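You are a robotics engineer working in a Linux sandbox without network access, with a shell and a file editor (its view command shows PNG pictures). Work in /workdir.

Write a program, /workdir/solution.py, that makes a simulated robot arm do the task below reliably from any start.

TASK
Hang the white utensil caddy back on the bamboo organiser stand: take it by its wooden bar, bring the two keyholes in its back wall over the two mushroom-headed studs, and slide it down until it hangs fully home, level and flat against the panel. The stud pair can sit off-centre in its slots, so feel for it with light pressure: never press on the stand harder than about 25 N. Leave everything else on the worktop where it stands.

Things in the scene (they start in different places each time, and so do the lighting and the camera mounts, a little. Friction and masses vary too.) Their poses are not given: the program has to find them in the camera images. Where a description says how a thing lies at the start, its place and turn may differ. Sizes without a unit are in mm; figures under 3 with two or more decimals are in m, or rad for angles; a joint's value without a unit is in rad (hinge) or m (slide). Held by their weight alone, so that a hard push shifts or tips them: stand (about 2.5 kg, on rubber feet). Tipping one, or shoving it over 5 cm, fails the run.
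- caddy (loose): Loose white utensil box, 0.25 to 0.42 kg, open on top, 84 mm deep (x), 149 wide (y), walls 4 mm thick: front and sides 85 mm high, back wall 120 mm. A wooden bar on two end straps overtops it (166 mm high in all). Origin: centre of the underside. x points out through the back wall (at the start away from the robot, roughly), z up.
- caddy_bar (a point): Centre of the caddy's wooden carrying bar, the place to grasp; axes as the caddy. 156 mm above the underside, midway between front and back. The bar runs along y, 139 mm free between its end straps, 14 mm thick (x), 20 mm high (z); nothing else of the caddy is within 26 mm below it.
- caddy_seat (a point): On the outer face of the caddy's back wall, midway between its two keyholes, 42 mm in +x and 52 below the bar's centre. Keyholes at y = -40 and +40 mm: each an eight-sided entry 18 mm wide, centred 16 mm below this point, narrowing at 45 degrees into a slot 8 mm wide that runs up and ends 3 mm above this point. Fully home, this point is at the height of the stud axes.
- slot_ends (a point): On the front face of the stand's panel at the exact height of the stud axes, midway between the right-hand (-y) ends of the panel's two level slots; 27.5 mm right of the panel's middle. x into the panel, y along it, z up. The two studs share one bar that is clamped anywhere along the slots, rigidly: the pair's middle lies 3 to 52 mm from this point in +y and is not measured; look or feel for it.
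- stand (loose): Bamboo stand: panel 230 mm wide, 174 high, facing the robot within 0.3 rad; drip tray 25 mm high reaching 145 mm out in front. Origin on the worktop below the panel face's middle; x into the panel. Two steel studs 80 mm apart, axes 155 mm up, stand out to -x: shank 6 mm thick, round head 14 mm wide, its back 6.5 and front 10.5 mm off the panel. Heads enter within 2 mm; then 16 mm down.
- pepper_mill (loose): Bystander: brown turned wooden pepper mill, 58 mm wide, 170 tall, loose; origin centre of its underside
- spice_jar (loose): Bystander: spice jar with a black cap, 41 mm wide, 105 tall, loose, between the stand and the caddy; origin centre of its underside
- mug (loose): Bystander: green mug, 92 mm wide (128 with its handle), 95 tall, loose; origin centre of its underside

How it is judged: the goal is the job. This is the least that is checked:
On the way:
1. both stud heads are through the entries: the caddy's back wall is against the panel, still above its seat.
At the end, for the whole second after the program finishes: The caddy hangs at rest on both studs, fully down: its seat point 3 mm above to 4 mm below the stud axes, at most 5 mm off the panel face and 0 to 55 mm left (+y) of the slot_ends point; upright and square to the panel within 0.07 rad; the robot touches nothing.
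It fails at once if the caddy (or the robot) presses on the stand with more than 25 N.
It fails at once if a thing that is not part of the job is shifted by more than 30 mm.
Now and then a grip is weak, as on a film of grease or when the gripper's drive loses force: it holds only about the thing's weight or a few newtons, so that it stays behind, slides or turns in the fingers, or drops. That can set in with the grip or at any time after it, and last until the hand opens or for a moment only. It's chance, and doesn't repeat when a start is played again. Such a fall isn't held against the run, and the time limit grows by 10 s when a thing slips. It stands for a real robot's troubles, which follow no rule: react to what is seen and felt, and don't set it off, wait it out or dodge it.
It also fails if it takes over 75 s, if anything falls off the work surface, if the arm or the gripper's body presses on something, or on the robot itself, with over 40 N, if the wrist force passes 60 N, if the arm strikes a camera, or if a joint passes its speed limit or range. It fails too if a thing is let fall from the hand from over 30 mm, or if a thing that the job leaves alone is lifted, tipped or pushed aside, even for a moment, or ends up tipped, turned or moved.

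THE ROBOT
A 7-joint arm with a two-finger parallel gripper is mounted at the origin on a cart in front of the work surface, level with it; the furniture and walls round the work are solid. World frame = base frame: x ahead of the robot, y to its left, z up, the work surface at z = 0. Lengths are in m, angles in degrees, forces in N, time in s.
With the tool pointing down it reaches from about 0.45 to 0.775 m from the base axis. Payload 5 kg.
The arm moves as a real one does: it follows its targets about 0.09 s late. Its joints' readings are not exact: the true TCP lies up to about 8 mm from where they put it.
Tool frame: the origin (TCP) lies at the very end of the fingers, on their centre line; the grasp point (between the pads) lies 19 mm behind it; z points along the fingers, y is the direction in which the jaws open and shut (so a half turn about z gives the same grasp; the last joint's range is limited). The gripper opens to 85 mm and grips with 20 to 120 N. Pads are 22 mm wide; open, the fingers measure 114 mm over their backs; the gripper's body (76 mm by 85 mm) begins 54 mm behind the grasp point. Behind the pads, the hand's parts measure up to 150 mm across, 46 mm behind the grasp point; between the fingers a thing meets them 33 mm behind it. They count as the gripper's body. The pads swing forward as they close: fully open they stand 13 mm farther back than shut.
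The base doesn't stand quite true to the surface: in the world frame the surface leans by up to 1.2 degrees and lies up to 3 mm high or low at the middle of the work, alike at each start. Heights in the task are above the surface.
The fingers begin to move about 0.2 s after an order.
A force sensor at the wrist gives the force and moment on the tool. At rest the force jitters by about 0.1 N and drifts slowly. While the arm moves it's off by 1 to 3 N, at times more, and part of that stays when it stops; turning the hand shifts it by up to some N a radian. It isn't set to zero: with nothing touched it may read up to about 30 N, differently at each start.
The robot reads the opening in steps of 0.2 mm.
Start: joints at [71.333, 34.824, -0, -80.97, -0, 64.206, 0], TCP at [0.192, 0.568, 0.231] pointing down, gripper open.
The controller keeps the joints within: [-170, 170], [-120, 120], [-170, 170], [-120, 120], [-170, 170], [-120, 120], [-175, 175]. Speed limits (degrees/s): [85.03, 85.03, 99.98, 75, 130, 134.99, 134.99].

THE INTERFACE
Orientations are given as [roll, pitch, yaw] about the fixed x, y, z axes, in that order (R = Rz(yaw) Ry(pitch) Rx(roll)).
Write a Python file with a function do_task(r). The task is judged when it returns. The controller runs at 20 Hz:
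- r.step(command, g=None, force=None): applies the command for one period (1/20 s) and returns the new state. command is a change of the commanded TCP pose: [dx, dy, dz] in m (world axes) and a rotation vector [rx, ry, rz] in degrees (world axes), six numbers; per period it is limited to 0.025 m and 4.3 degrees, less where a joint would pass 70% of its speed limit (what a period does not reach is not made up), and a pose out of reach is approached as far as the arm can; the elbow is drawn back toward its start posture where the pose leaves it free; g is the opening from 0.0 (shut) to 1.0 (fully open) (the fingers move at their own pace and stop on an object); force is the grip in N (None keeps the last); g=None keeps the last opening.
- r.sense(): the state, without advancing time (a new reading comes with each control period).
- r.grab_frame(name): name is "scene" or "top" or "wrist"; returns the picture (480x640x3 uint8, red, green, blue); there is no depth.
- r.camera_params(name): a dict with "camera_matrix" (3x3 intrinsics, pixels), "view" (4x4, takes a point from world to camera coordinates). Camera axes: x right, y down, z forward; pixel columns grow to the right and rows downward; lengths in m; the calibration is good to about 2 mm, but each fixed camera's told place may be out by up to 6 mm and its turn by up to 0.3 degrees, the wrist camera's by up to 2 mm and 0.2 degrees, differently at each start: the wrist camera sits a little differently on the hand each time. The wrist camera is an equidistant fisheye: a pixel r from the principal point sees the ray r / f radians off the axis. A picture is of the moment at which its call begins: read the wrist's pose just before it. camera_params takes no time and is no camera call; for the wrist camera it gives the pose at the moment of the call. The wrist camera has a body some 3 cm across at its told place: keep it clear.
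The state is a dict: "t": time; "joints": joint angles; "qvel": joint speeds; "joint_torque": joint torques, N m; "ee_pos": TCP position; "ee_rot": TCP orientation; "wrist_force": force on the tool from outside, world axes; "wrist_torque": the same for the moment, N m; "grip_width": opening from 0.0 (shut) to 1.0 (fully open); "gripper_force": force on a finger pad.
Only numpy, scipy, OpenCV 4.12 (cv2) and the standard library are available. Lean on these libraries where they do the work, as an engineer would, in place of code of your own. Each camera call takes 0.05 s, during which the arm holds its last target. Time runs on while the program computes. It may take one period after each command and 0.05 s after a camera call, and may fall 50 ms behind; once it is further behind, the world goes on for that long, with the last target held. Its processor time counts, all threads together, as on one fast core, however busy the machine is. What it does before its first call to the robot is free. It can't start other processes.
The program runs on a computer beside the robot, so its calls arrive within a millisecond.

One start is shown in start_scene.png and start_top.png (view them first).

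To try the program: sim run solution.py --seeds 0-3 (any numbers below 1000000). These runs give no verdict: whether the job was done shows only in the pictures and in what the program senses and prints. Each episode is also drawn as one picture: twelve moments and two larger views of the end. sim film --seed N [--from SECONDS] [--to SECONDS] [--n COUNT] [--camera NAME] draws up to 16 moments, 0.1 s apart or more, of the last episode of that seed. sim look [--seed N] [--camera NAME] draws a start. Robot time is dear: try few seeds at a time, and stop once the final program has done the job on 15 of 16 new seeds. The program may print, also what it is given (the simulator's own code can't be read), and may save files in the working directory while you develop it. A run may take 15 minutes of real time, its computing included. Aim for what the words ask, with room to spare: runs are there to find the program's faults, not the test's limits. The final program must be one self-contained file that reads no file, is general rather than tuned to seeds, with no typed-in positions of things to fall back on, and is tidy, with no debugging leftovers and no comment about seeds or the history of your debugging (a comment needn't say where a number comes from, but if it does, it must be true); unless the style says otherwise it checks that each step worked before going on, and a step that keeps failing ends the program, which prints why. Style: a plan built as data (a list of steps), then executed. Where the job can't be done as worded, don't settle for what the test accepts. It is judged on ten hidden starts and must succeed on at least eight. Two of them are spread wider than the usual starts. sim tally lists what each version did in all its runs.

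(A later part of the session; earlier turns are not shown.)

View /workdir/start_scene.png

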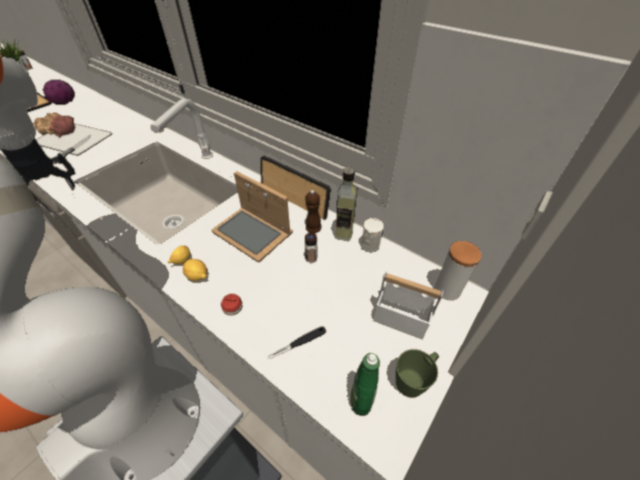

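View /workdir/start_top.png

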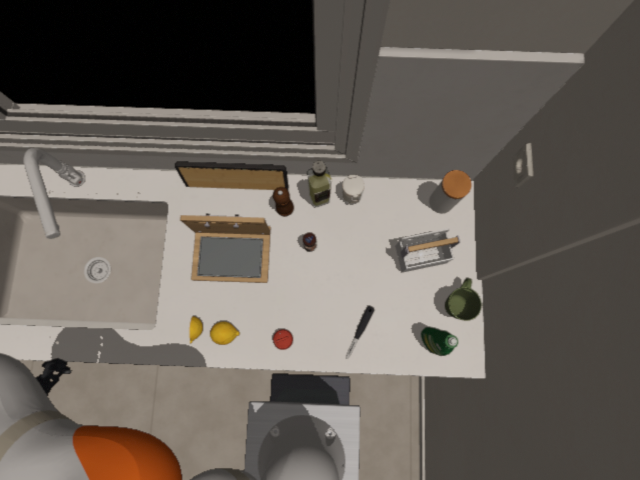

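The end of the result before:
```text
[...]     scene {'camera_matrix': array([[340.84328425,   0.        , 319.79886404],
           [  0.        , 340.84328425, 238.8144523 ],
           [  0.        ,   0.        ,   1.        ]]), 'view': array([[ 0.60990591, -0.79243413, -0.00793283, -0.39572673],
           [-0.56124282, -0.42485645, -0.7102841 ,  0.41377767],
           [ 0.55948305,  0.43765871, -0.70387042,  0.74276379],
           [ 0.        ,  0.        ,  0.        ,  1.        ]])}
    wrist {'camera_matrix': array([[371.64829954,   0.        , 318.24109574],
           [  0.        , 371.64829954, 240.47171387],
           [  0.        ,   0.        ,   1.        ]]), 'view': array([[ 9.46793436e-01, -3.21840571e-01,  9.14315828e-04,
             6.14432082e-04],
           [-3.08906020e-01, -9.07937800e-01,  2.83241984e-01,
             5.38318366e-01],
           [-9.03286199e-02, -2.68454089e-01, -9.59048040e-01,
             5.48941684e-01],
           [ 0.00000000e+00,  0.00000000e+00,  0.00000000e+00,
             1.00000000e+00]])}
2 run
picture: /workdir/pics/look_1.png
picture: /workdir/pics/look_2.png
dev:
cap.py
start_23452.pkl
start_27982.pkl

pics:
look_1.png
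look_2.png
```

```bash
cd /workdir; for s in 3 4 5 6 7 8 9; do sim look --seed $s --camera top; done; python3 -c "
import cv2,numpy as np
ims=[cv2.imread('pics/look_%d.png'%i) for i in [1,3,4,5,6,7,8,9]]
print(ims[0].shape)
ims=[cv2.resize(i[130:400,130:520],None,fx=2,fy=2,interpolation=cv2.INTER_CUBIC) for i in ims]
cv2.imwrite('dev/m.png',np.vstack([np.hstack(ims[i:i+2]) for i in range(0,8,2)]))"
```

View /workdir/dev/m.png

View /workdir/pics/look_2.png

```text
picture: /workdir/pics/look_3.png
picture: /workdir/pics/look_4.png
picture: /workdir/pics/look_5.png
picture: /workdir/pics/look_6.png
picture: /workdir/pics/look_7.png
picture: /workdir/pics/look_8.png
picture: /workdir/pics/look_9.png
(480, 640, 3)
```

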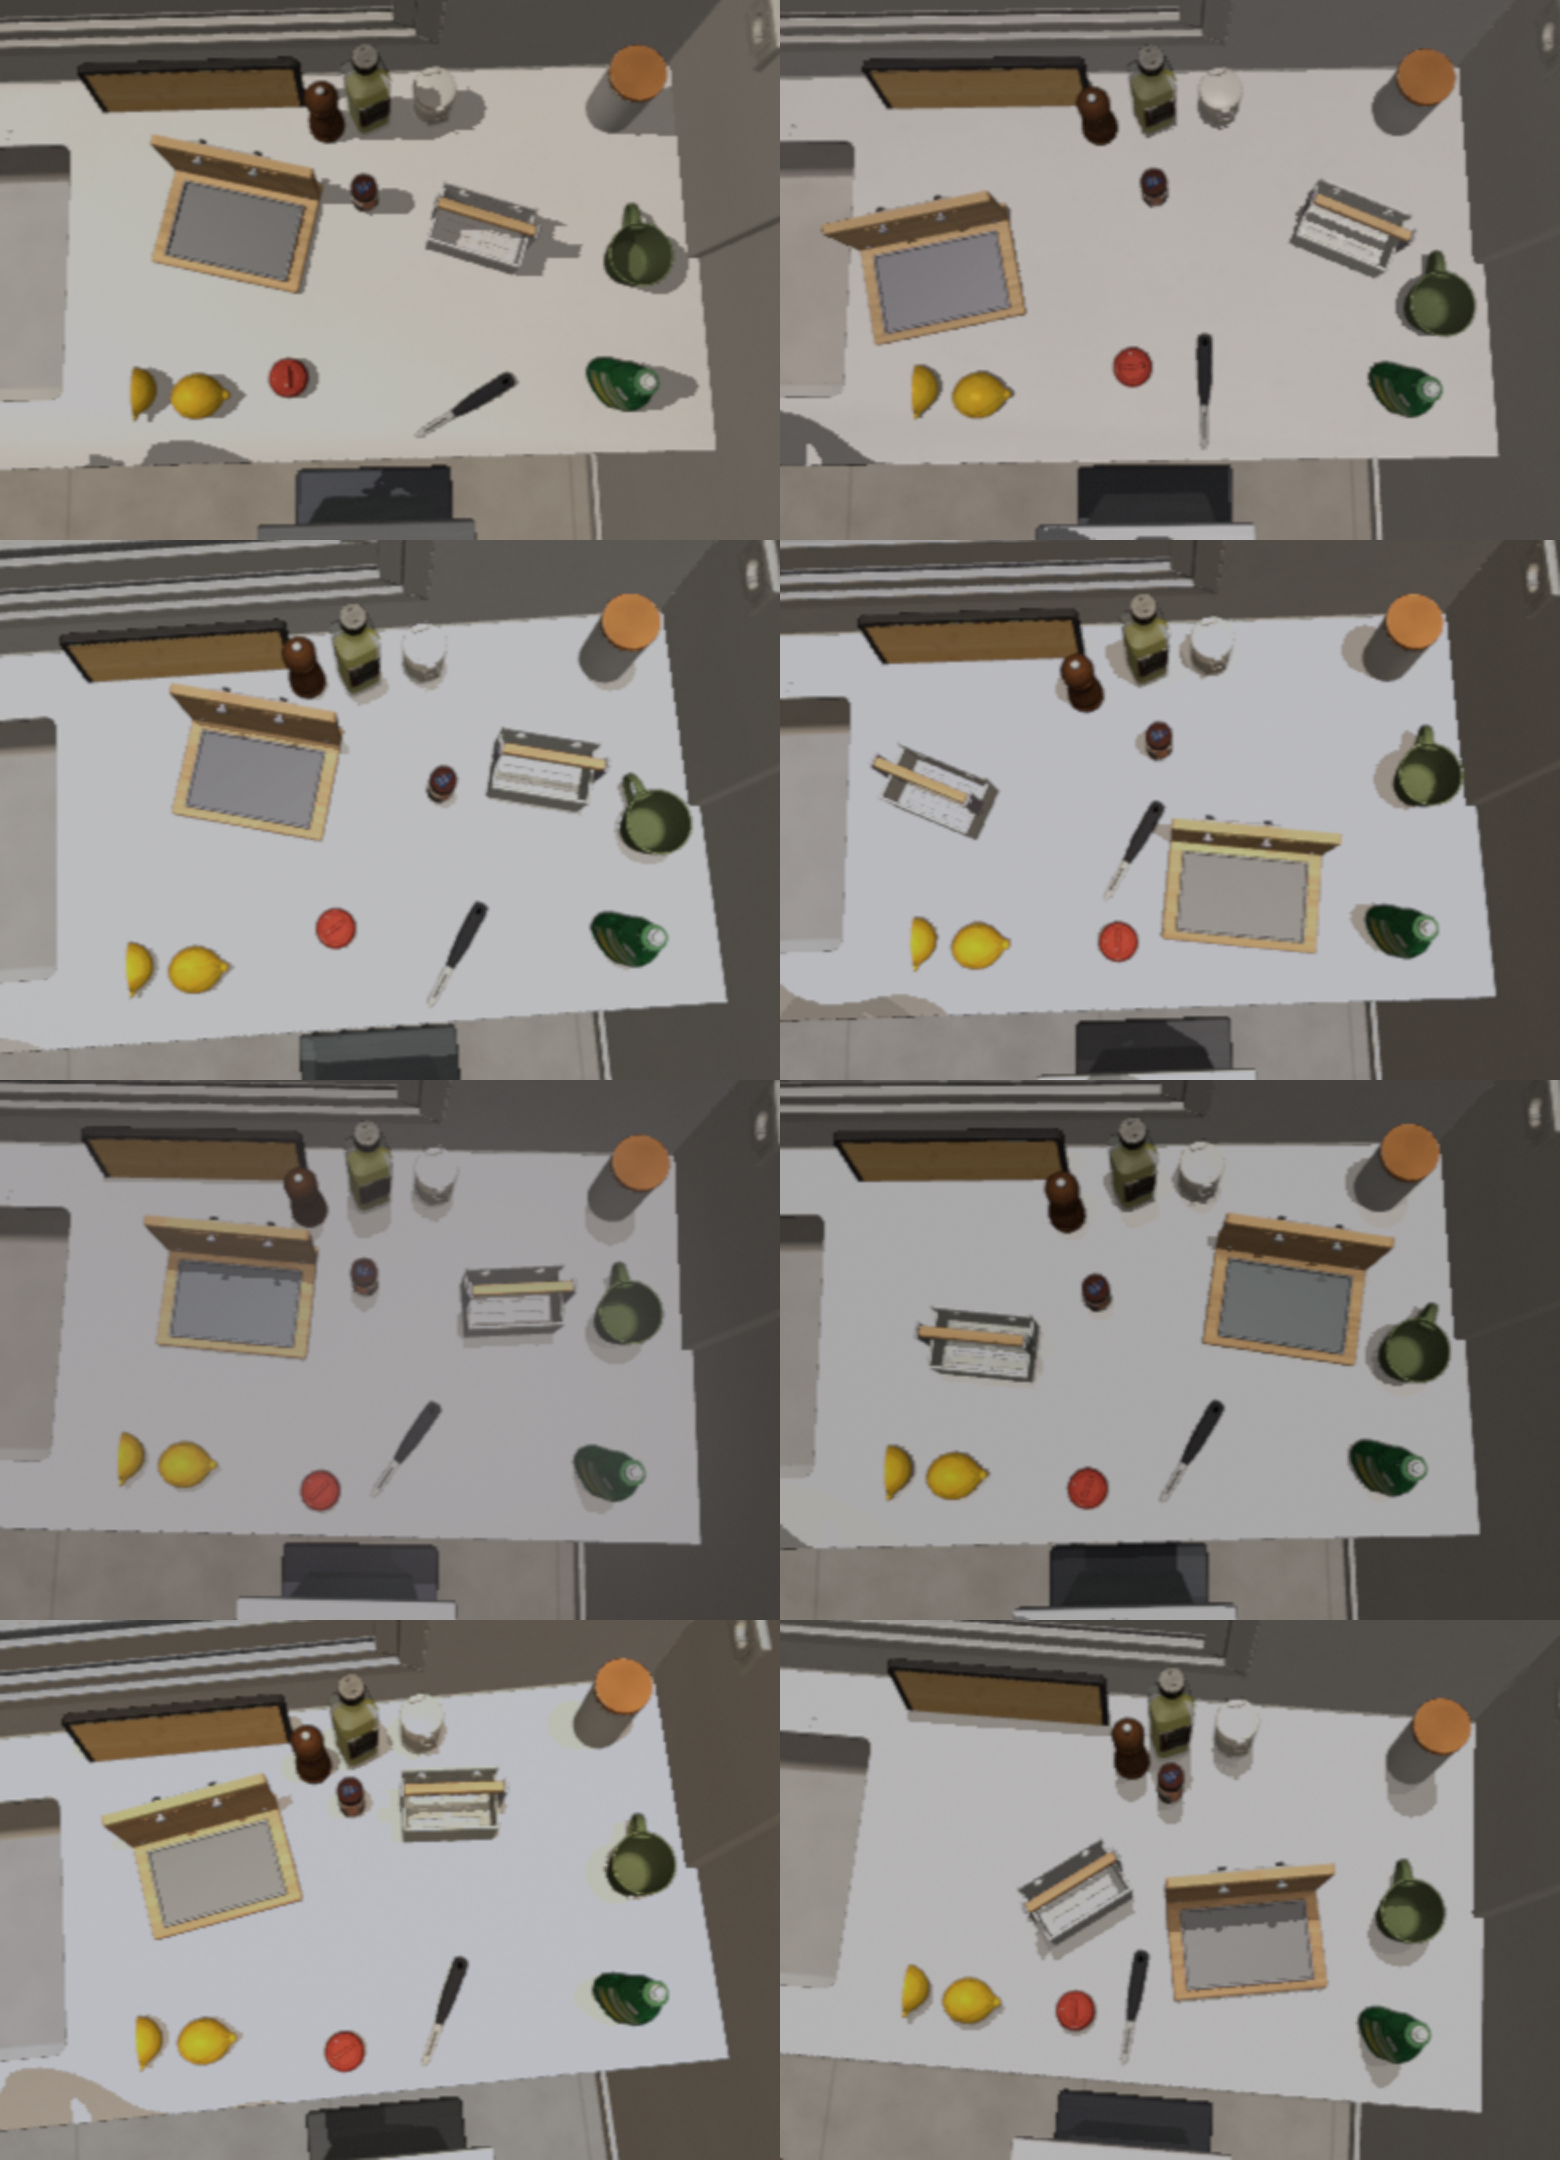

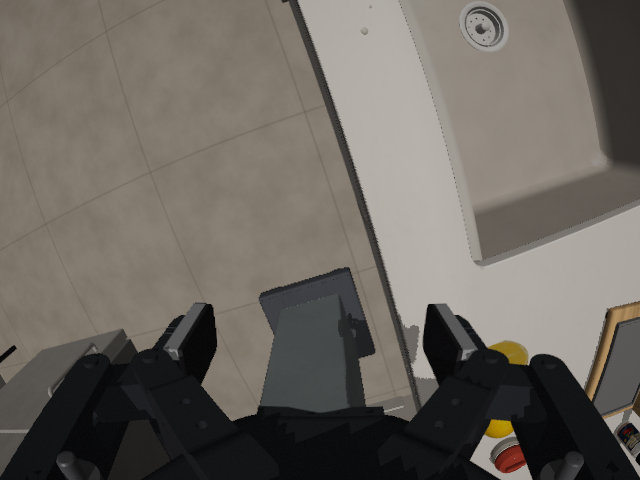

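```bash
cd /workdir; for s in $(seq 10 41); do sim look --seed $s --camera top >/dev/null; done; ls pics | wc -l; python3 -c "
import cv2,numpy as np
ims=[cv2.imread('pics/look_%d.png'%i) for i in range(10,42)]
ims=[i[130:400,130:520] for i in ims]
cv2.imwrite('dev/m.png',np.vstack([np.hstack(ims[i:i+4]) for i in range(0,32,4)]))
import pickle
out=[]
for f in ['23452','27982']:
  d=pickle.load(open('dev/start_%s.pkl'%f,'rb'));im,p=d['top']
  row=[]
  for z in [0.0,0.17]:
    X,Y=np.meshgrid(np.arange(0.9,0.25,-0.001),np.arange(0.45,-0.55,-0.001),indexing='ij')
    P=np.stack([X,Y,X*0+z,X*0+1],-1)@p['view'].T
    uv=(P[...,:3]/P[...,2:3])@p['camera_matrix'].T
    row.append(cv2.remap(im,uv[...,0].astype('f'),uv[...,1].astype('f'),cv2.INTER_CUBIC)[...,::-1])
  out.append(np.hstack(row))
cv2.imwrite('dev/r.png',np.vstack(out))
"
```

View /workdir/dev/m.png

View /workdir/dev/r.png

```text
41
```

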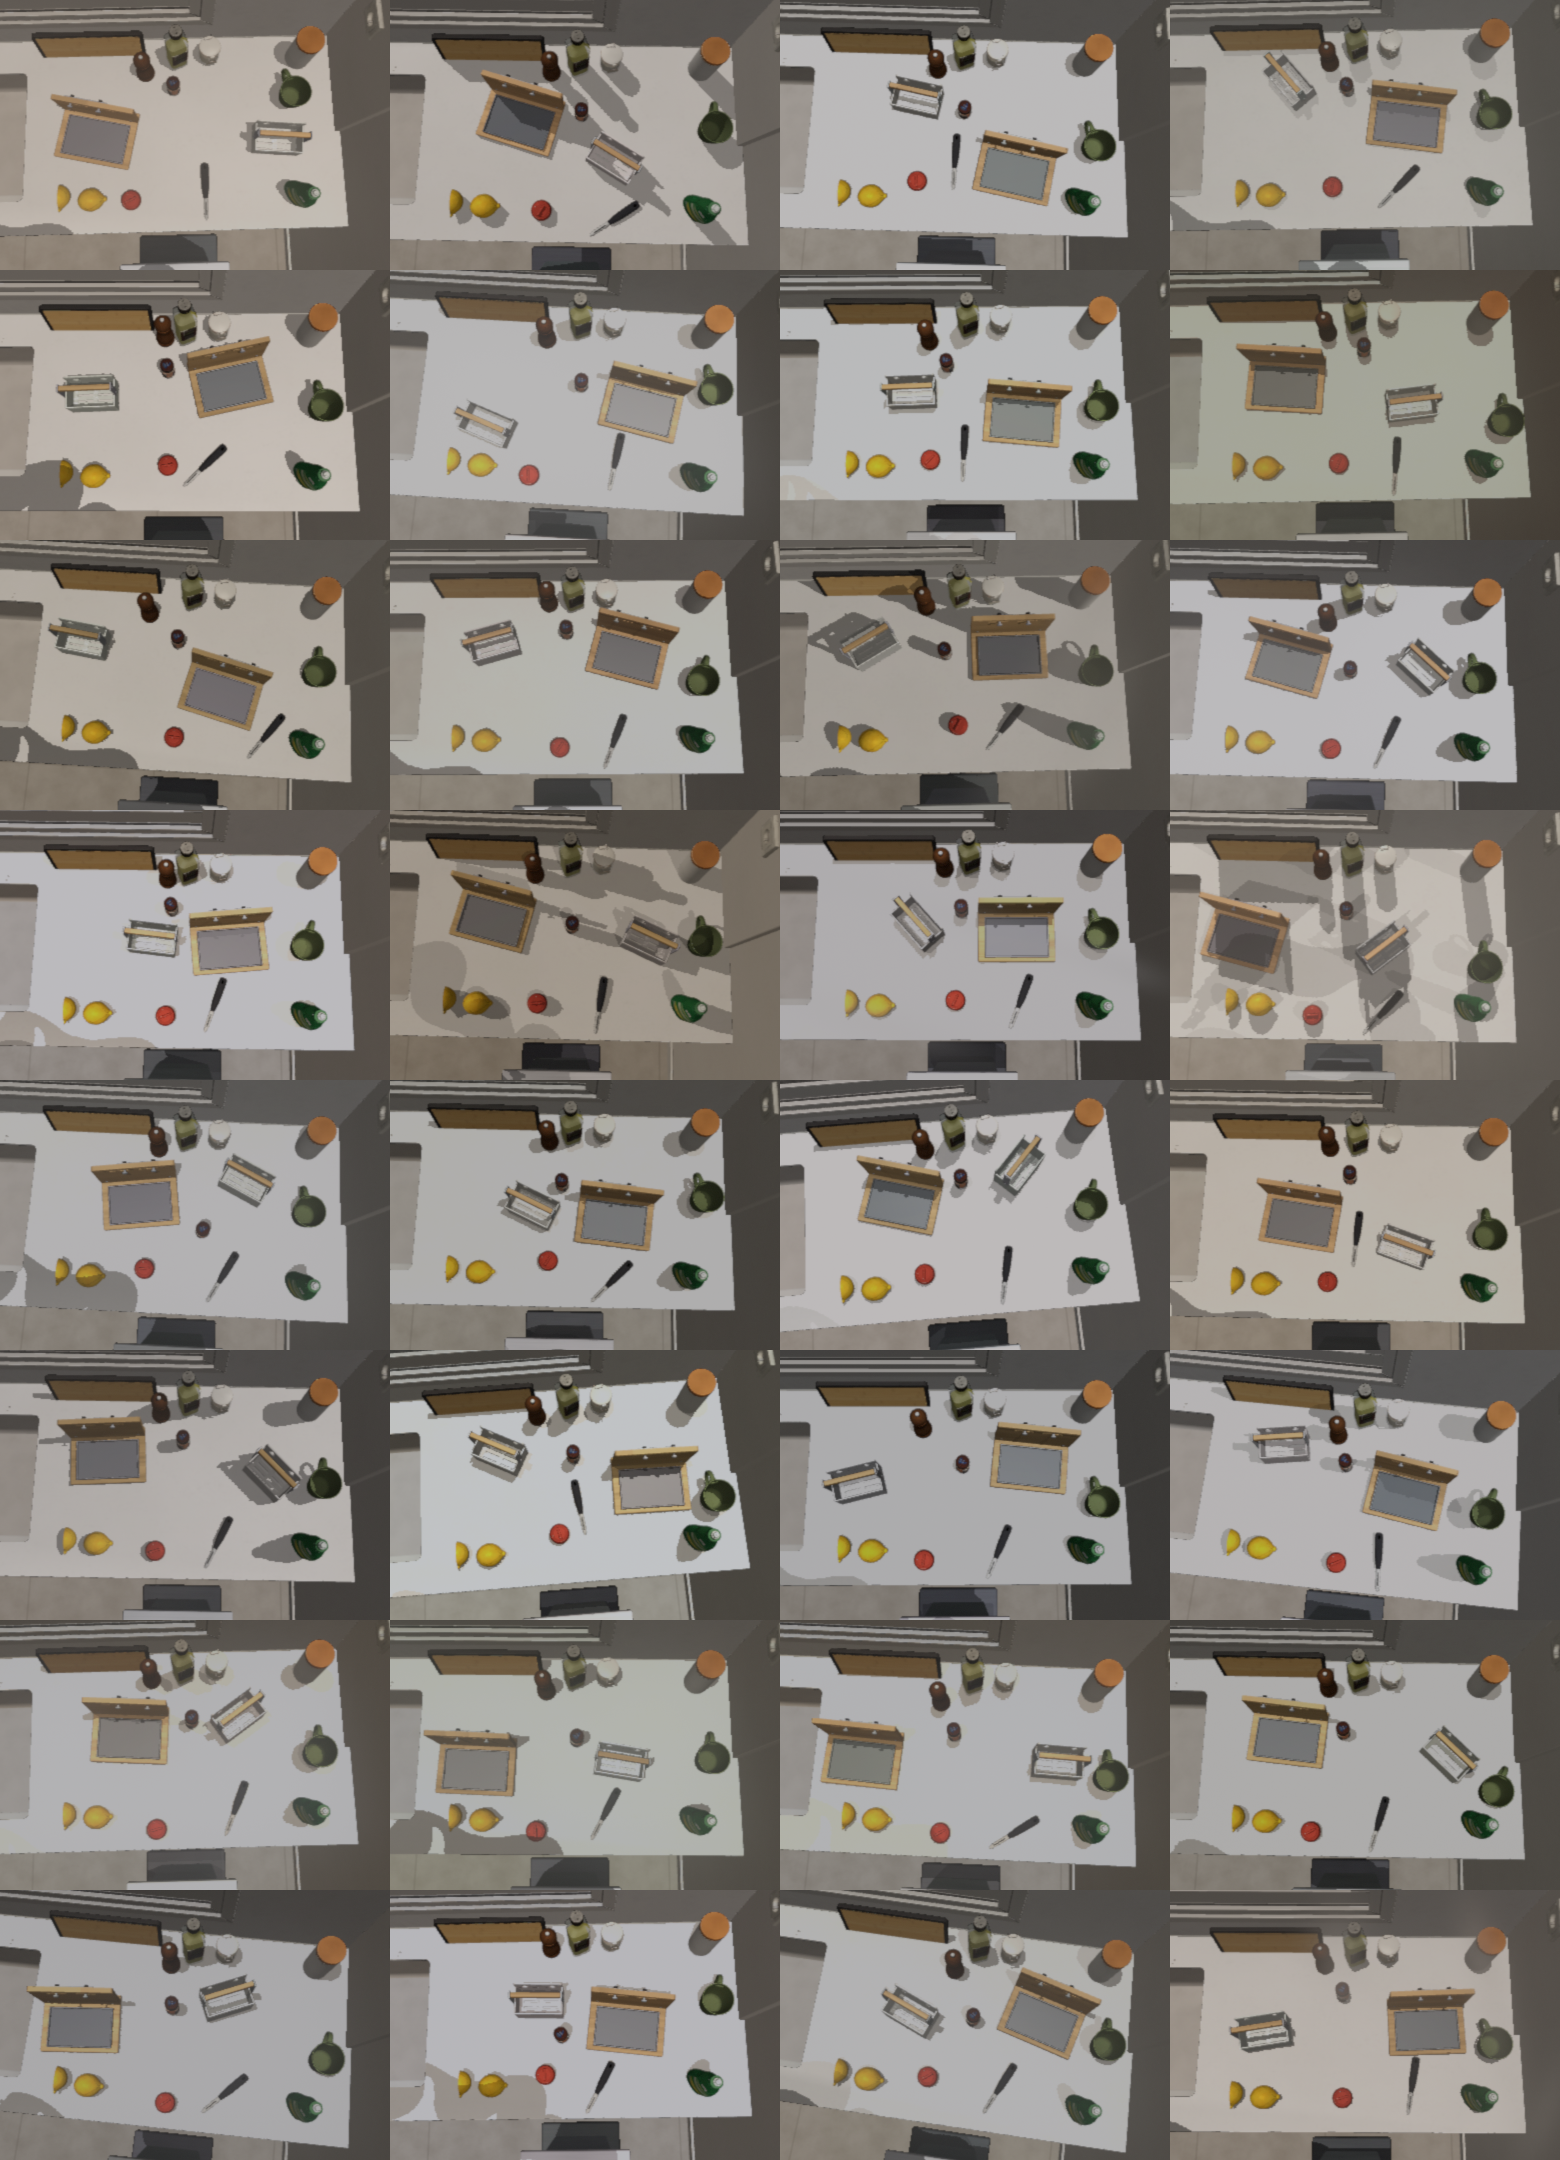

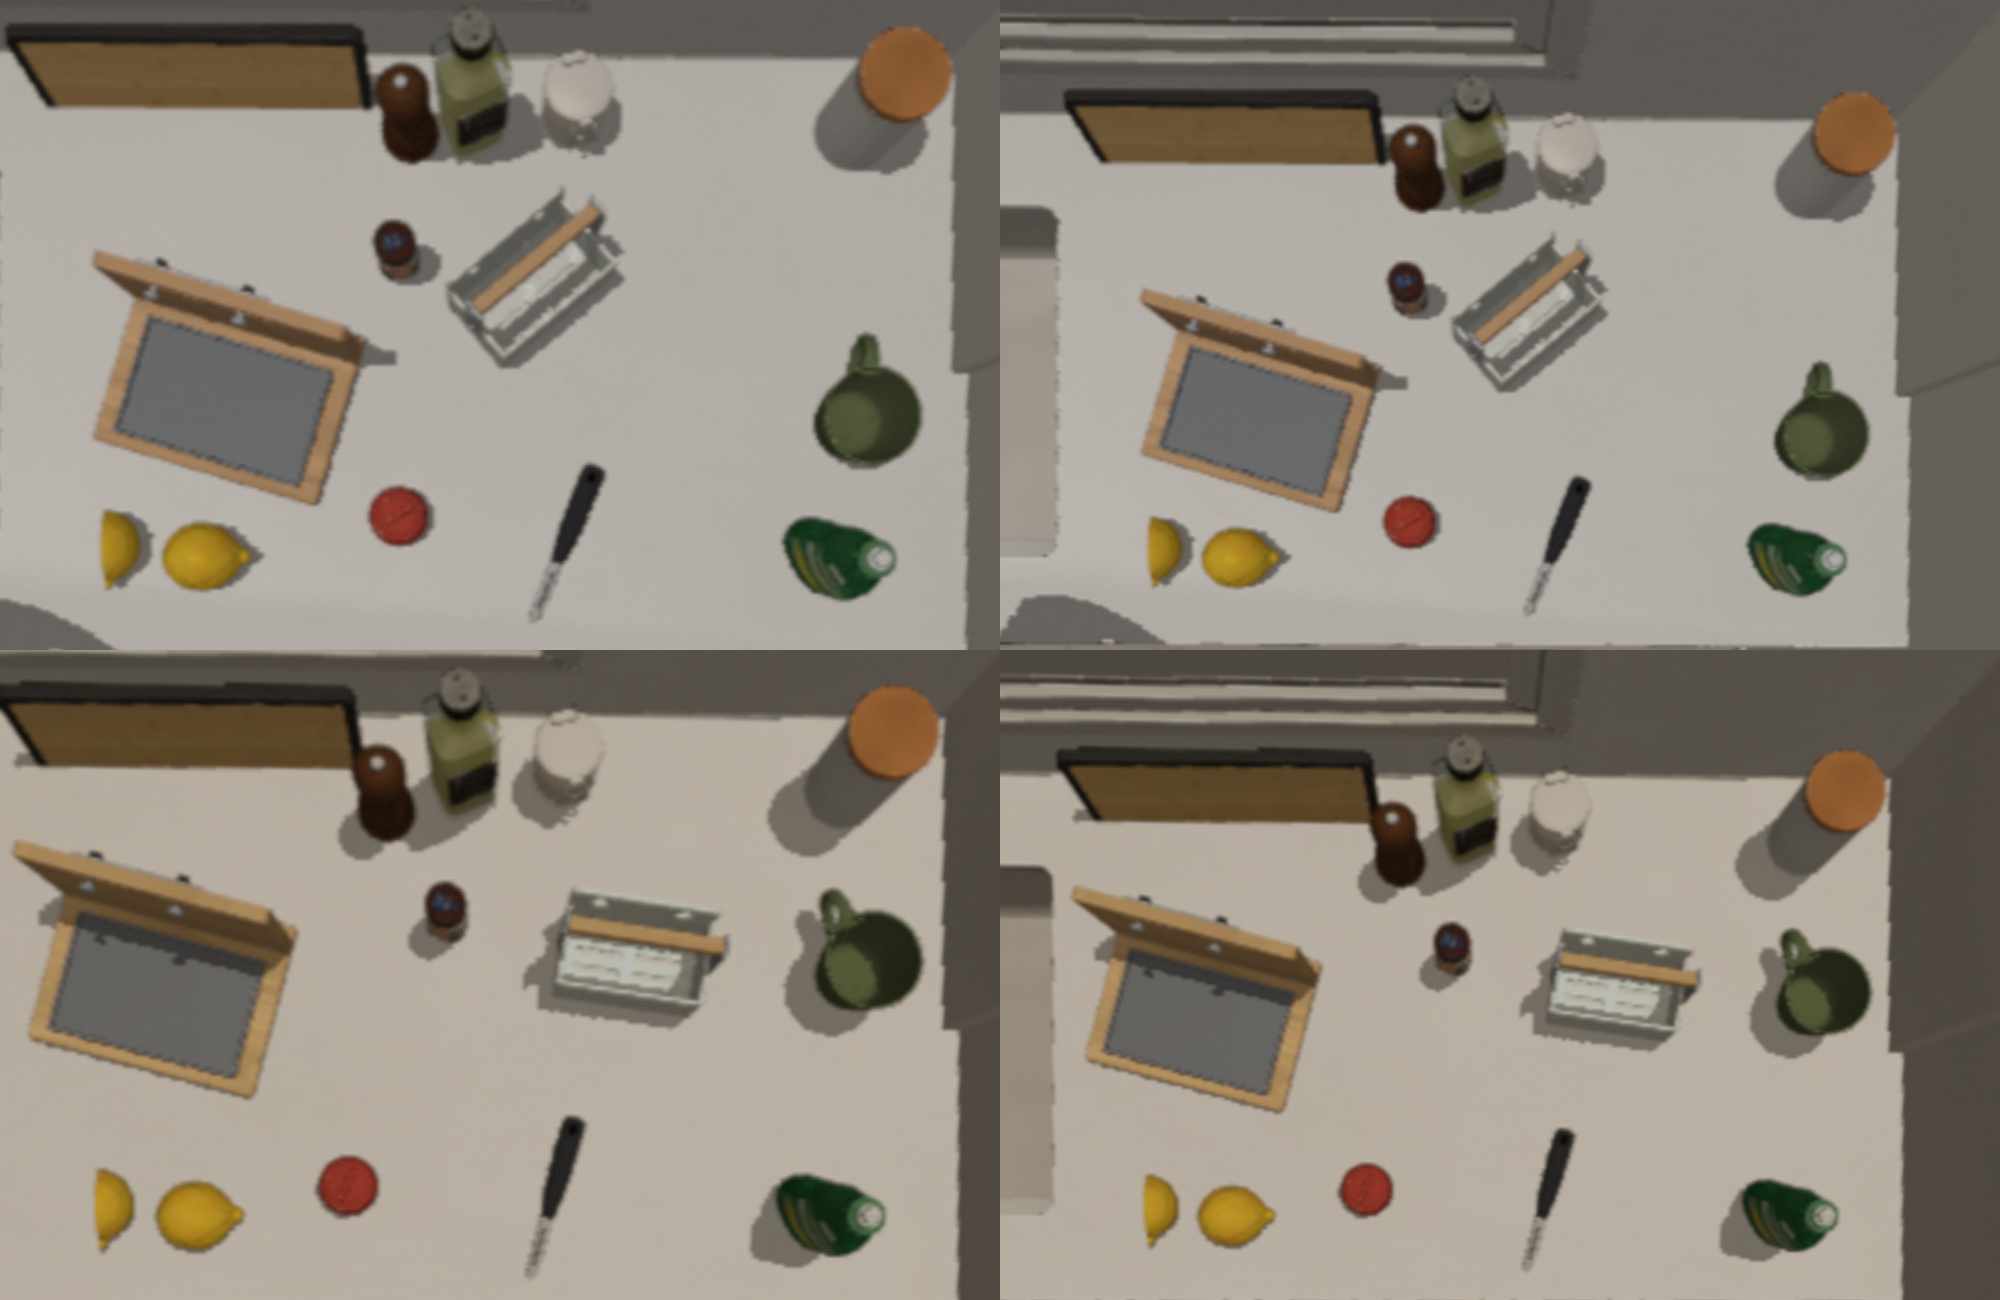

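```bash
cd /workdir; cat > dev/lib.py <<'E'
import numpy as np, cv2
from scipy.spatial.transform import Rotation as Rot

def rz(a): return Rot.from_euler('z',a).as_matrix()
class View:
    def __init__(s,img,p,fisheye=False):
        s.img=img; s.K=np.array(p['camera_matrix']); s.V=np.array(p['view']); s.fisheye=fisheye
        s.eye=-s.V[:3,:3].T@s.V[:3,3]
    def project(s,P):
        c=P@s.V[:3,:3].T+s.V[:3,3]
        if s.fisheye:
            rho=np.hypot(c[...,0],c[...,1]); k=np.arctan2(rho,c[...,2])/np.maximum(rho,1e-9)
        else: k=1/c[...,2]
        return c[...,:2]*k[...,None]*s.K[0,0]+s.K[:2,2]
    def sample(s,layer,P):
        uv=s.project(P).astype(np.float32)
        return cv2.remap(layer,uv[...,0],uv[...,1],cv2.INTER_LINEAR,borderMode=cv2.BORDER_REPLICATE)
CELL=0.003
XS=np.arange(0.25,0.90,CELL); YS=np.arange(-0.55,0.55,CELL)
def plane(z):
    X,Y=np.meshgrid(XS,YS,indexing='ij'); return np.stack([X,Y,np.full_like(X,z)],-1)
def woodness(v):
    L=np.log(v.img.astype(np.float32)+8)
    top=v.sample(L,plane(0))[int(.1/CELL):int(.5/CELL),int(.15/CELL):int(.85/CELL)].reshape(-1,3)
    L=L-np.median(top,0)
    return np.clip((L[...,0]-L[...,2]-0.08)/0.2,0,1).astype(np.float32)
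def kernel(rects,yaw,half):
    n=int(half/CELL); g=np.arange(-n,n+1)*CELL
    X,Y=np.meshgrid(g,g,indexing='ij'); x=np.cos(yaw)*X+np.sin(yaw)*Y; y=-np.sin(yaw)*X+np.cos(yaw)*Y
    k=np.zeros_like(X)
    for x0,x1,y0,y1,w in rects:
        m=np.clip(np.minimum(x-x0,x1-x)/CELL+.5,0,1)*np.clip(np.minimum(y-y0,y1-y)/CELL+.5,0,1)
        k+=w*m/m.sum()
    return k.astype(np.float32)
def match(v,wood,layers,yaws,half):
    maps=[v.sample(wood,plane(z)) for z,_ in layers]; best=(-9,)
    for yaw in yaws:
        sc=sum(cv2.filter2D(m,-1,kernel(r,yaw,half),borderType=cv2.BORDER_CONSTANT) for m,(_,r) in zip(maps,layers))
        i,j=np.unravel_index(sc.argmax(),sc.shape)
        if sc[i,j]>best[0]: best=(float(sc[i,j]),XS[i],YS[j],yaw)
    return best
STAND=[(0.025,[(-.145,-.130,-.115,.115,.3),(-.13,-.02,-.115,-.097,.2),(-.13,-.02,.097,.115,.2),(-.12,-.04,-.085,.085,-.4),(-.16,-.148,-.115,.115,-.2),(-.145,-.04,-.13,-.118,-.1),(-.145,-.04,.118,.13,-.1)]),
       (0.174,[(0,.012,-.115,.115,.3),(.016,.026,-.115,.115,-.2)])]
BAR=[(0.166,[(-.007,.007,-.069,.069,1),(-.022,-.011,-.069,.069,-.7),(.011,.022,-.069,.069,-.7),(-.007,.007,.075,.095,-.3),(-.007,.007,-.095,-.075,-.3)])]
def coarse(v):
    w=woodness(v)
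    st=match(v,w,STAND,np.arange(-.6,.61,.04),.21)
    R=rz(st[3]); pts=np.array([[x,y,z] for x,z in[(-.15,0),(-.15,.03),(.03,0),(.03,.18),(-.01,.18)] for y in(-.12,.12)])@R.T+[st[1],st[2],0]
    w2=w.copy(); cv2.fillConvexPoly(w2,cv2.convexHull(v.project(pts).round().astype(np.int32)),0)
    b=match(v,w2,BAR,np.arange(-1.55,1.56,.05),.1)
    return st,b,w
E
cat > dev/t1.py <<'E'
import sys,pickle,time; sys.path.insert(0,'dev')
from lib import *
p=pickle.load(open('dev/start_23452.pkl','rb'))['top'][1]
out=[]
for i in [1]+list(range(3,42)):
    im=cv2.imread('pics/look_%d.png'%i); v=View(im[...,::-1].copy(),p)
    t=time.process_time(); st,b,w=coarse(v); print(i,np.round(st,3),np.round(b,3),round(time.process_time()-t,2))
    im=(im*0.7+w[...,None]*70).astype(np.uint8)
    for o,pts in [(st,[[-.145,-.115,.025],[-.145,.115,.025],[0,.115,.025],[0,.115,.174],[0,-.115,.174],[0,-.115,.025]]),(b,[[0,-.07,.166],[0,.07,.166]])]:
        cv2.polylines(im,[v.project(np.array(pts)@rz(o[3]).T+[o[1],o[2],0]).round().astype(np.int32)],True,(255,0,0))
    out.append(im[130:400,130:520])
cv2.imwrite('dev/m.png',np.vstack([np.hstack(out[i:i+5]) for i in range(0,40,5)]))
E
python3 dev/t1.py
```

View /workdir/dev/m.png

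```text
1 [ 0.88   0.67   0.182 -0.2  ] [ 0.958  0.592 -0.166 -0.3  ] 0.66
3 [0.875 0.592 0.317 0.2  ] [ 0.953  0.592 -0.295 -0.4  ] 0.54
4 [ 0.916  0.658  0.152 -0.16 ] [ 0.868  0.592 -0.259 -0.2  ] 0.54
5 [ 0.824  0.487 -0.145 -0.08 ] [ 0.826  0.559  0.302 -0.4  ] 0.54
6 [ 0.865  0.682  0.191 -0.08 ] [ 0.901  0.604 -0.214  0.05 ] 0.53
7 [ 0.922  0.676 -0.22  -0.16 ] [ 0.979  0.538  0.23  -0.1  ] 0.53
8 [0.868 0.634 0.242 0.28 ] [ 0.445  0.595 -0.121  0.05 ] 0.54
9 [ 0.875  0.532 -0.142  0.08 ] [0.955 0.529 0.098 0.55 ] 0.54
10 [ 0.854  0.598  0.245 -0.2  ] [ 0.919  0.523 -0.277 -0.05 ] 0.54
11 [ 0.895  0.649  0.14  -0.28 ] [ 0.948  0.466 -0.121 -0.55 ] 0.54
12 [ 0.82   0.496 -0.169 -0.24 ] [ 0.94   0.643  0.131 -0.2  ] 0.54
13 [ 0.916  0.643 -0.169 -0.12 ] [ 0.839  0.688  0.188 -0.85 ] 0.53
14 [ 0.874  0.67  -0.13   0.2  ] [0.932 0.565 0.266 0.05 ] 0.55
15 [ 0.894  0.598 -0.217 -0.24 ] [ 0.914  0.478  0.245 -0.4  ] 0.57
16 [ 0.879  0.568 -0.181 -0.08 ] [0.901 0.571 0.149 0.05 ] 0.6
17 [ 0.934  0.667  0.2   -0.04 ] [ 0.91   0.535 -0.169  0.1  ] 0.63
18 [ 0.832  0.547 -0.133 -0.32 ] [ 0.928  0.637  0.293 -0.2  ] 0.6
19 [ 0.85   0.664 -0.181 -0.28 ] [0.939 0.625 0.233 0.3  ] 0.6
20 [ 0.872  0.67  -0.136  0.04 ] [0.96  0.619 0.263 0.55 ] 0.6
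21 [ 0.868  0.637  0.173 -0.28 ] [ 0.951  0.556 -0.208 -0.75 ] 0.6
22 [ 0.839  0.601 -0.13   0.08 ] [ 0.893  0.55   0.086 -0.1  ] 0.62
23 [ 0.906  0.685  0.227 -0.24 ] [ 0.944  0.544 -0.22  -0.45 ] 0.61
24 [ 0.91   0.634 -0.16   0.   ] [ 0.916  0.595  0.131 -0.85 ] 0.61
25 [ 0.883  0.622  0.305 -0.28 ] [ 0.914  0.523 -0.091  0.65 ] 0.6
26 [0.888 0.646 0.134 0.08 ] [ 0.944  0.634 -0.184 -0.5  ] 0.58
27 [ 0.83   0.589 -0.133 -0.12 ] [ 0.934  0.559  0.113 -0.45 ] 0.59
28 [ 0.897  0.646  0.173 -0.2  ] [ 0.915  0.682 -0.169  0.9  ] 0.59
29 [ 0.892  0.589  0.146 -0.16 ] [ 0.901  0.442 -0.148 -0.35 ] 0.59
30 [0.884 0.688 0.23  0.04 ] [ 0.933  0.565 -0.256 -0.8  ] 0.6
31 [ 0.894  0.604 -0.223  0.08 ] [ 0.805  0.634  0.218 -0.4  ] 0.58
32 [ 0.878  0.667 -0.208 -0.12 ] [0.948 0.538 0.305 0.25 ] 0.59
33 [ 0.878  0.574 -0.169 -0.24 ] [0.95  0.652 0.203 0.05 ] 0.59
34 [ 0.932  0.661  0.158 -0.04 ] [ 0.886  0.646 -0.163  0.65 ] 0.59
35 [ 0.912  0.568  0.284 -0.04 ] [ 0.872  0.514 -0.136 -0.15 ] 0.56
36 [ 0.913  0.592  0.29  -0.12 ] [ 0.897  0.514 -0.274 -0.1  ] 0.59
37 [ 0.919  0.655  0.188 -0.12 ] [ 0.939  0.535 -0.277 -0.8  ] 0.61
38 [ 0.893  0.604  0.302 -0.04 ] [ 0.957  0.613 -0.127  0.3  ] 0.6
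39 [ 0.88   0.601 -0.163 -0.08 ] [0.866 0.601 0.098 0.   ] 0.58
40 [ 0.884  0.619 -0.262 -0.4  ] [ 0.932  0.574  0.152 -0.55 ] 0.58
41 [ 0.882  0.598 -0.214  0.04 ] [0.932 0.514 0.254 0.15 ] 0.57
```

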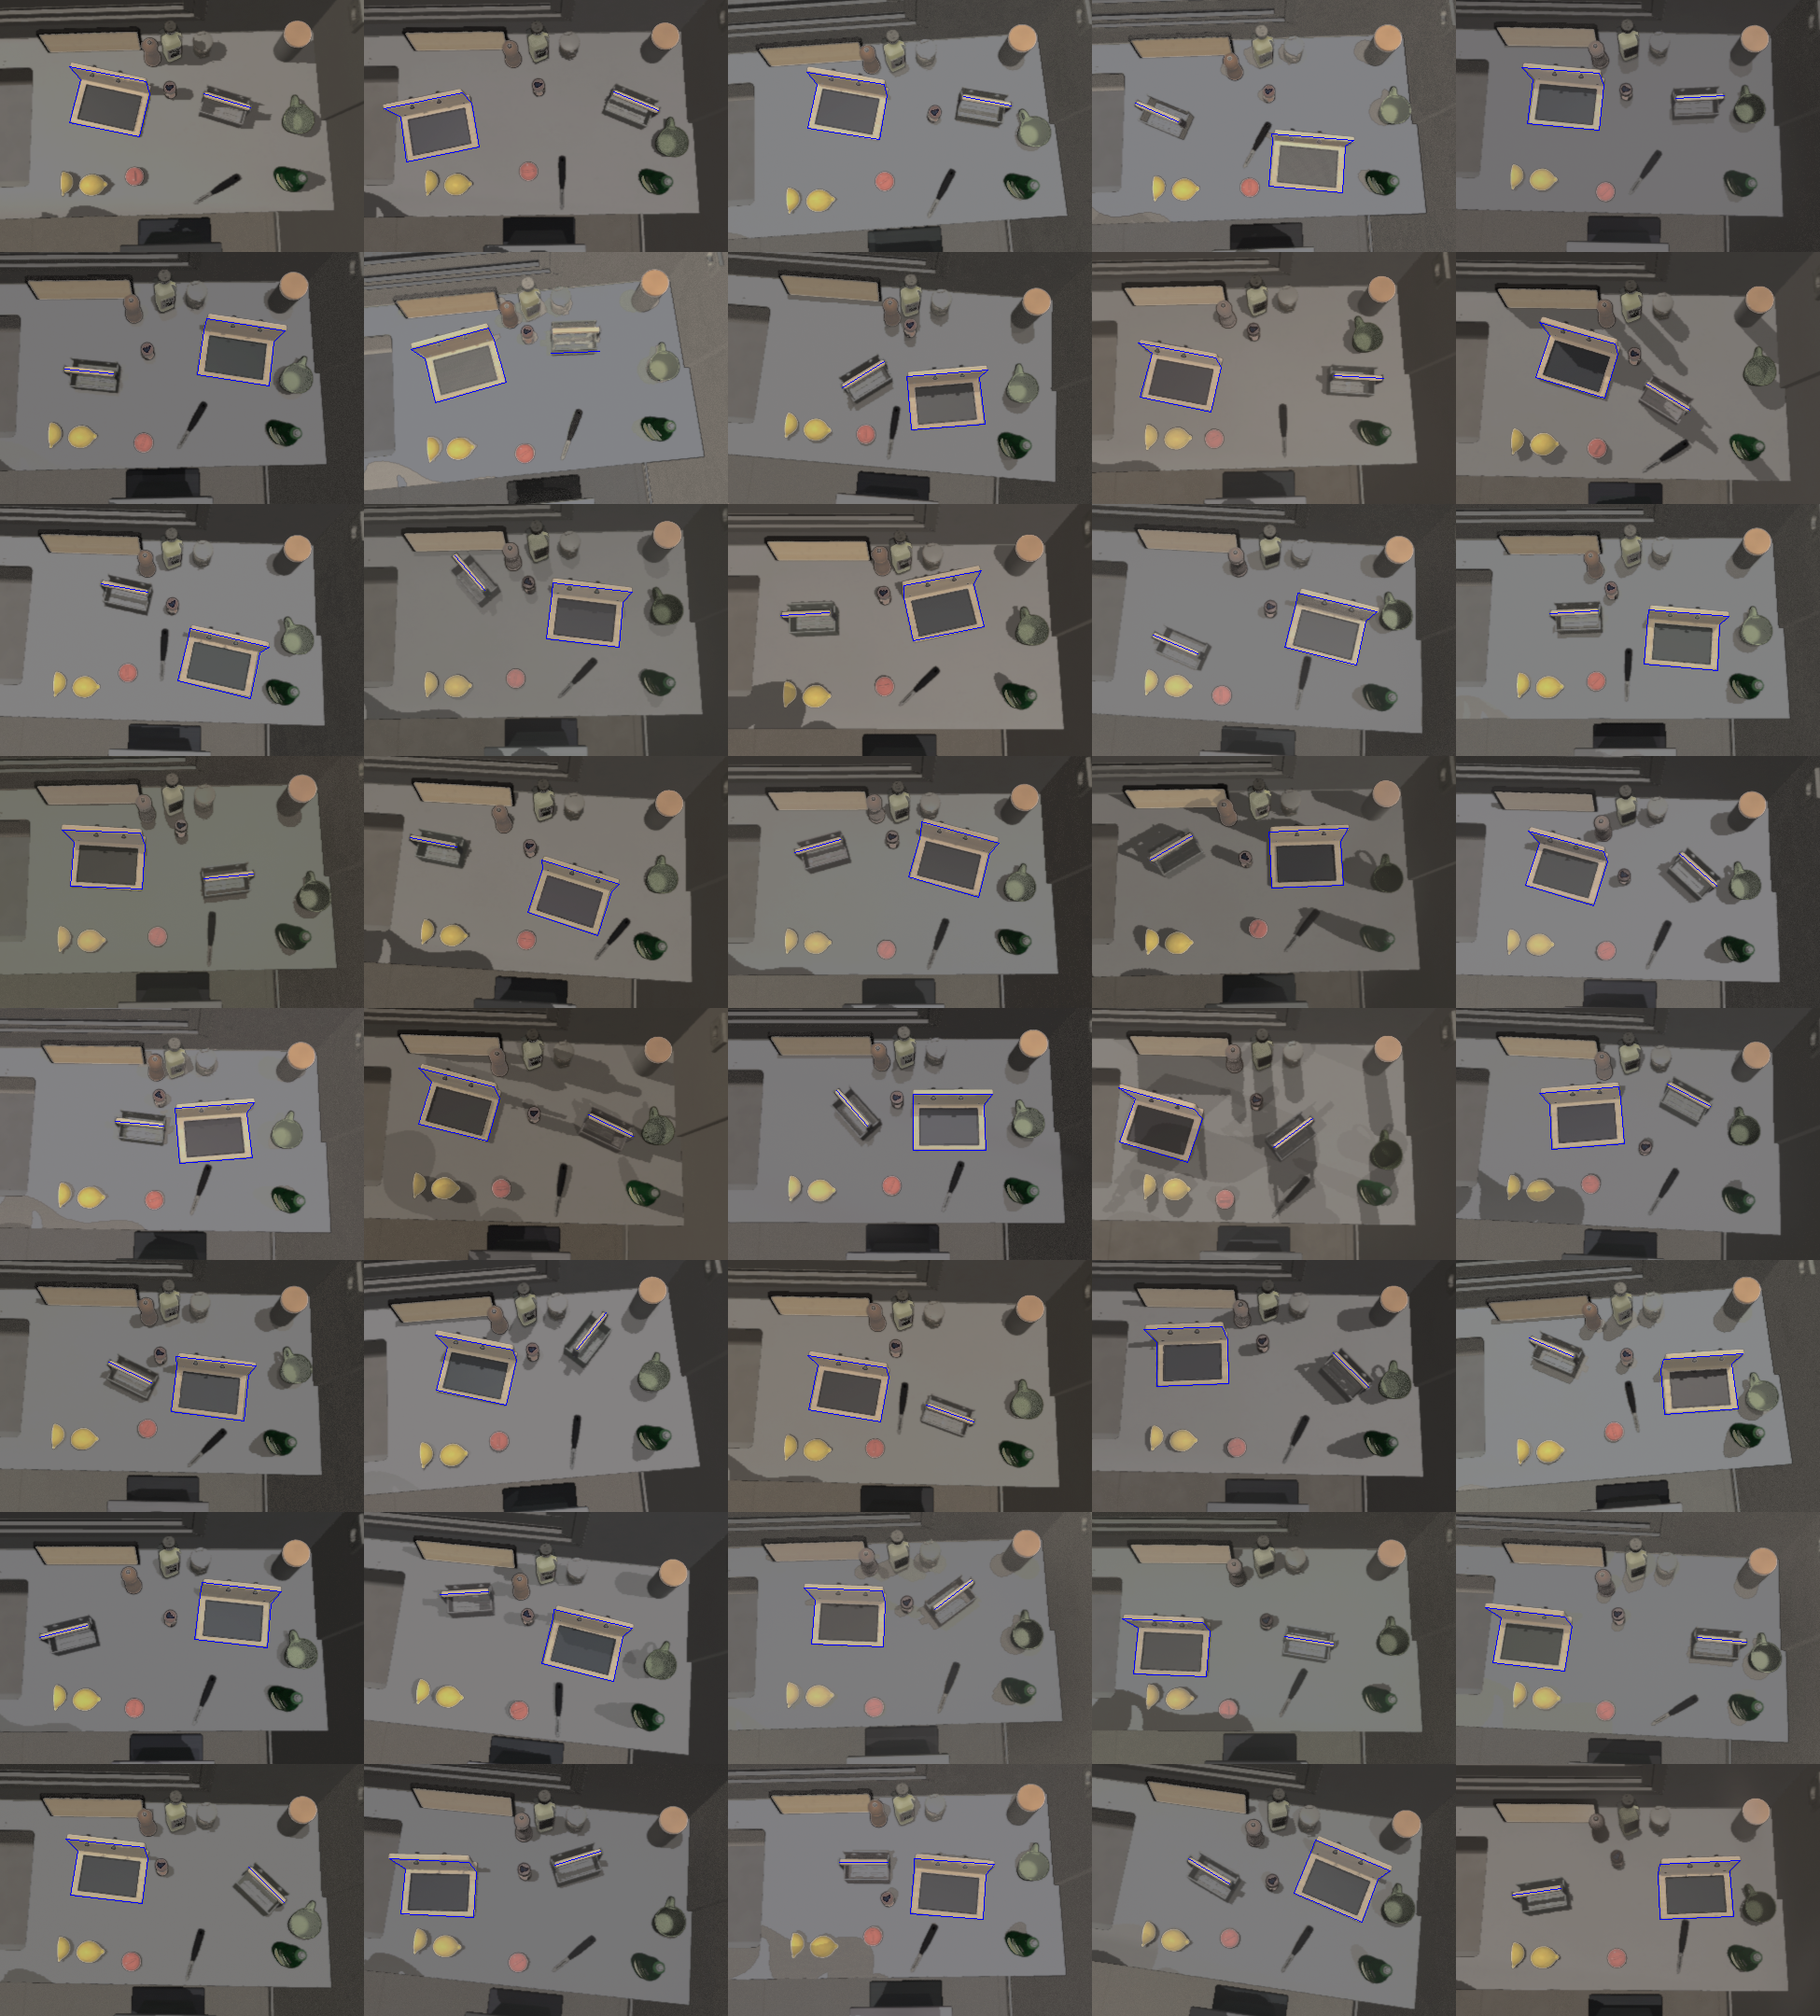

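```bash
cd /workdir; python3 - <<'E'
s=open('dev/lib.py').read()
s=s.replace("return np.clip((L[...,0]-L[...,2]-0.08)/0.2,0,1).astype(np.float32)","return (L[...,0]-L[...,2]).astype(np.float32)")
s=s.replace("    w=woodness(v)\n    st=match(v,w,","    raw=woodness(v); w=np.clip((raw-.08)/.25,0,1)\n    st=match(v,w,")
s=s.replace("    w2=w.copy();","    rim=np.array([[[-.137,y,.025] for y in np.linspace(-.1,.1,30)]])@R.T+[st[1],st[2],0]\n    ref=np.median(v.sample(raw,rim)); w=np.clip((raw/ref-.3)/.5,0,1)\n    w2=w.copy();")
s+='''
def tool(yaw): return rz(yaw)@np.diag([1.,-1,-1])
class Arm:
    def __init__(s,r):
        s.r=r; s.s=r.sense(); s.p=np.array(s.s['ee_pos']); s.R=Rot.from_euler('xyz',s.s['ee_rot'],degrees=True).as_matrix(); s.log=[]
    def step(s,p=None,R=None,g=None,force=None):
        p=s.p if p is None else p; R=s.R if R is None else R
        s.s=s.r.step(np.r_[p-s.p,Rot.from_matrix(R@s.R.T).as_rotvec(degrees=True)],g,force); s.p=np.array(p); s.R=R
        s.log.append((s.s,s.p,s.R))
    def wait(s,t,**k):
        for _ in range(round(t*20)): s.step(**k)
    def move(s,p,R=None,v=.25,w=45):
        R=s.R if R is None else R; p0,R0=s.p,s.R; rv=Rot.from_matrix(R@R0.T).as_rotvec()
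        T=max(np.linalg.norm(p-p0)/v,np.degrees(np.linalg.norm(rv))/w,.2)*1.57; n=int(T*20)+1
        for i in range(1,n+1):
            u=.5-.5*np.cos(np.pi*i/n); s.step(p0+u*(p-p0),Rot.from_rotvec(rv*u).as_matrix()@R0)
'''
open('dev/lib.py','w').write(s)
E
python3 dev/t1.py | awk '{print $1,$6,$7,$8,$9,$10}' | tr '\n' ';'
cat > dev/body.py <<'E'
import pickle
def do_task(r):
    a=Arm(r); rec=[]
    def shot(tag,n='wrist'):
        s=r.sense(); p=r.camera_params(n); im=r.grab_frame(n); rec.append((tag,im,p,s)); return View(im,p,n=='wrist')
    v=shot('top','top'); st,b,_=coarse(v); print(st,b)
    S=np.array([st[1],st[2],0]); Rs=rz(st[3]); B=np.array([b[1],b[2],0]); Rb=rz(b[3])
    Ts=tool(st[3]+np.pi/2); Tb=tool(b[3]+np.pi/2)
    a.move(np.array([.42,.36,.30]),tool(1.5))
    for k,q in enumerate([(-.13,-.05,.20),(-.06,-.05,.215),(-.13,-.02,.14)]):
        a.move(S+Rs@q,Ts); a.wait(.4); shot('stand%d'%k); print(a.p-a.s['ee_pos'])
    a.move(S+Rs@(-.13,0,.27))
    a.move(B+Rb@(-.06,0,.27),Tb); 
    for k,q in enumerate([(-.07,-.02,.21),(0,0,.21)]):
        a.move(B+Rb@q,Tb); a.wait(.4); shot('caddy%d'%k); print(a.p-a.s['ee_pos'])
    a.step(g=.55); a.wait(.5)
    a.move(B+Rb@(0,0,.139),v=.1); a.wait(.3); shot('pre'); print(a.s['wrist_force'])
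    a.step(g=0,force=60); a.wait(1.2); shot('grip');print(a.s['wrist_force'],a.s['grip_width'],a.s['gripper_force'])
    a.move(a.p+[0,0,.2],v=.15); a.wait(.4); shot('held');print(a.s['wrist_force'],a.s['grip_width'])
    a.move(S+Rs@(-.08,0,.34),Ts,v=.2); a.move(S+Rs@(-.08,0,.206),v=.15); a.wait(.4); shot('hover');print(a.s['wrist_force'],a.s['grip_width'])
    a.move(S+Rs@(-.067,0,.206),v=.15); a.wait(.4); shot('hover2'); shot('top2','top'); shot('scene2','scene')
    pickle.dump((rec,a.log,st,b),open('/workdir/dev/run_%d.pkl'%int(abs(v.V[0][3])*1e6),'wb'))
E
cat dev/lib.py dev/body.py > dev/g1.py; sim run dev/g1.py --seeds 0-1; ls dev
```

```text
1 -0.2 ] [ 0.951 0.592;3 ] [ 0.935 0.592 -0.295;4 -0.16 ] [ 0.949 0.592;5 -0.08 ] [ 0.877 0.559;6 -0.08 ] [ 0.909 0.604;7 -0.16 ] [ 0.943 0.538;8 ] [ 0.758 0.661 -0.124;9 0.08 ] [0.937 0.529 0.098;10 -0.2 ] [ 0.886 0.523;11 -0.28 ] [ 0.916 0.466;12 -0.24 ] [ 0.918 0.643;13 -0.12 ] [ 0.813 0.688;14 0.2 ] [0.914 0.568 0.263;15 -0.24 ] [ 0.892 0.478;16 -0.08 ] [0.925 0.571 0.146;17 -0.04 ] [ 0.881 0.535;18 -0.32 ] [ 0.907 0.637;19 -0.28 ] [0.894 0.625 0.233;20 0.04 ] [0.948 0.619 0.263;21 -0.28 ] [ 0.943 0.556;22 0.08 ] [ 0.924 0.55;23 -0.24 ] [ 0.925 0.544;24 0. ] [ 0.884 0.595;25 -0.28 ] [ 0.909 0.523;26 ] [ 0.924 0.634 -0.184;27 -0.12 ] [ 0.876 0.559;28 -0.2 ] [ 0.874 0.682;29 -0.16 ] [ 0.868 0.442;30 ] [ 0.925 0.565 -0.256;31 0.08 ] [ 0.921 0.634;32 -0.12 ] [0.937 0.538 0.305;33 -0.24 ] [0.941 0.652 0.203;34 -0.04 ] [ 0.933 0.646;35 -0.04 ] [ 0.835 0.514;36 -0.12 ] [ 0.903 0.514;37 -0.12 ] [ 0.931 0.535;38 -0.04 ] [ 0.94 0.613;39 -0.08 ] [0.937 0.601 0.098;40 -0.4 ] [ 0.903 0.574;41 0.04 ] [0.914 0.514 0.254;seed 0: ran (24.1 s, 0.55 s of it while the program computed)
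  peaks (forces smoothed over 0.04 s; joint_speed as a share of its limit): {'wrist_N': 3.13, 'joint_speed': 0.47}
  printed:
    (0.901999294757843, np.float64(0.5650000000000003), np.float64(0.20000000000000062), np.float64(-0.2799999999999997)) (0.9114304184913635, np.float64(0.6070000000000003), np.float64(-0.08199999999999963), np.float64(0.7000000000000017))
    [8.82637964e-07 6.44200225e-06 4.50559864e-06]
    [-7.02564230e-06  3.74041687e-06  3.45669579e-06]
    [5.02736019e-07 2.19730854e-06 1.58544182e-06]
    [-5.02725397e-07  3.34802457e-06  3.44014720e-06]
    [5.24493110e-07 8.54231591e-09 3.92423902e-06]
    [ 1.67976816  4.14927095 -7.27045372]
    [ 1.30018994  4.03159045 -8.75231964] 0.1593911007025761 17.2293359041214
    [ 1.88309893  4.18921901 -7.48531587] 0.0
    [ 2.39394779  4.57209448 -7.31804287] 0.0
seed 1: ran (25.42 s, 0.57 s of it while the program computed)
  peaks (forces smoothed over 0.04 s; joint_speed as a share of its limit): {'wrist_N': 3.38, 'joint_speed': 0.52}
  printed:
    (0.9183351397514343, np.float64(0.6190000000000003), np.float64(0.2660000000000007), np.float64(-0.2799999999999997)) (0.9291653633117676, np.float64(0.5830000000000003), np.float64(-0.1749999999999997), np.float64(-0.1499999999999988))
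    [-1.19464167e-06 -1.18298290e-06 -1.10697606e-06]
    [-6.95214152e-06  2.53972911e-06 -1.38261506e-06]
    [ 1.34672521e-06 -4.79014739e-06 -8.45989708e-08]
    [2.10655885e-06 1.11281813e-06 9.37543682e-08]
    [-4.01633919e-06 -1.20079003e-06  2.56637077e-06]
    [ 0.86471382 -3.94083725 -1.74930063]
    [ 0.82017555 -3.79174573 -0.96875866] 0.14967213114754097 60.610713958740234
    [ 0.74342699 -3.93792574 -4.64106549] 0.14967213114754097
    [ 0.93644904 -4.10058025 -4.17068667] 0.14967213114754097
seed 0 drawn, picture: /workdir/pics/film_4_0.png
seed 1 drawn, picture: /workdir/pics/film_4_1.png
2 run
body.py
cap.py
g1.py
lib.py
m.png
r.png
run_23452.pkl
run_27982.pkl
start_23452.pkl
start_27982.pkl
t1.py
```

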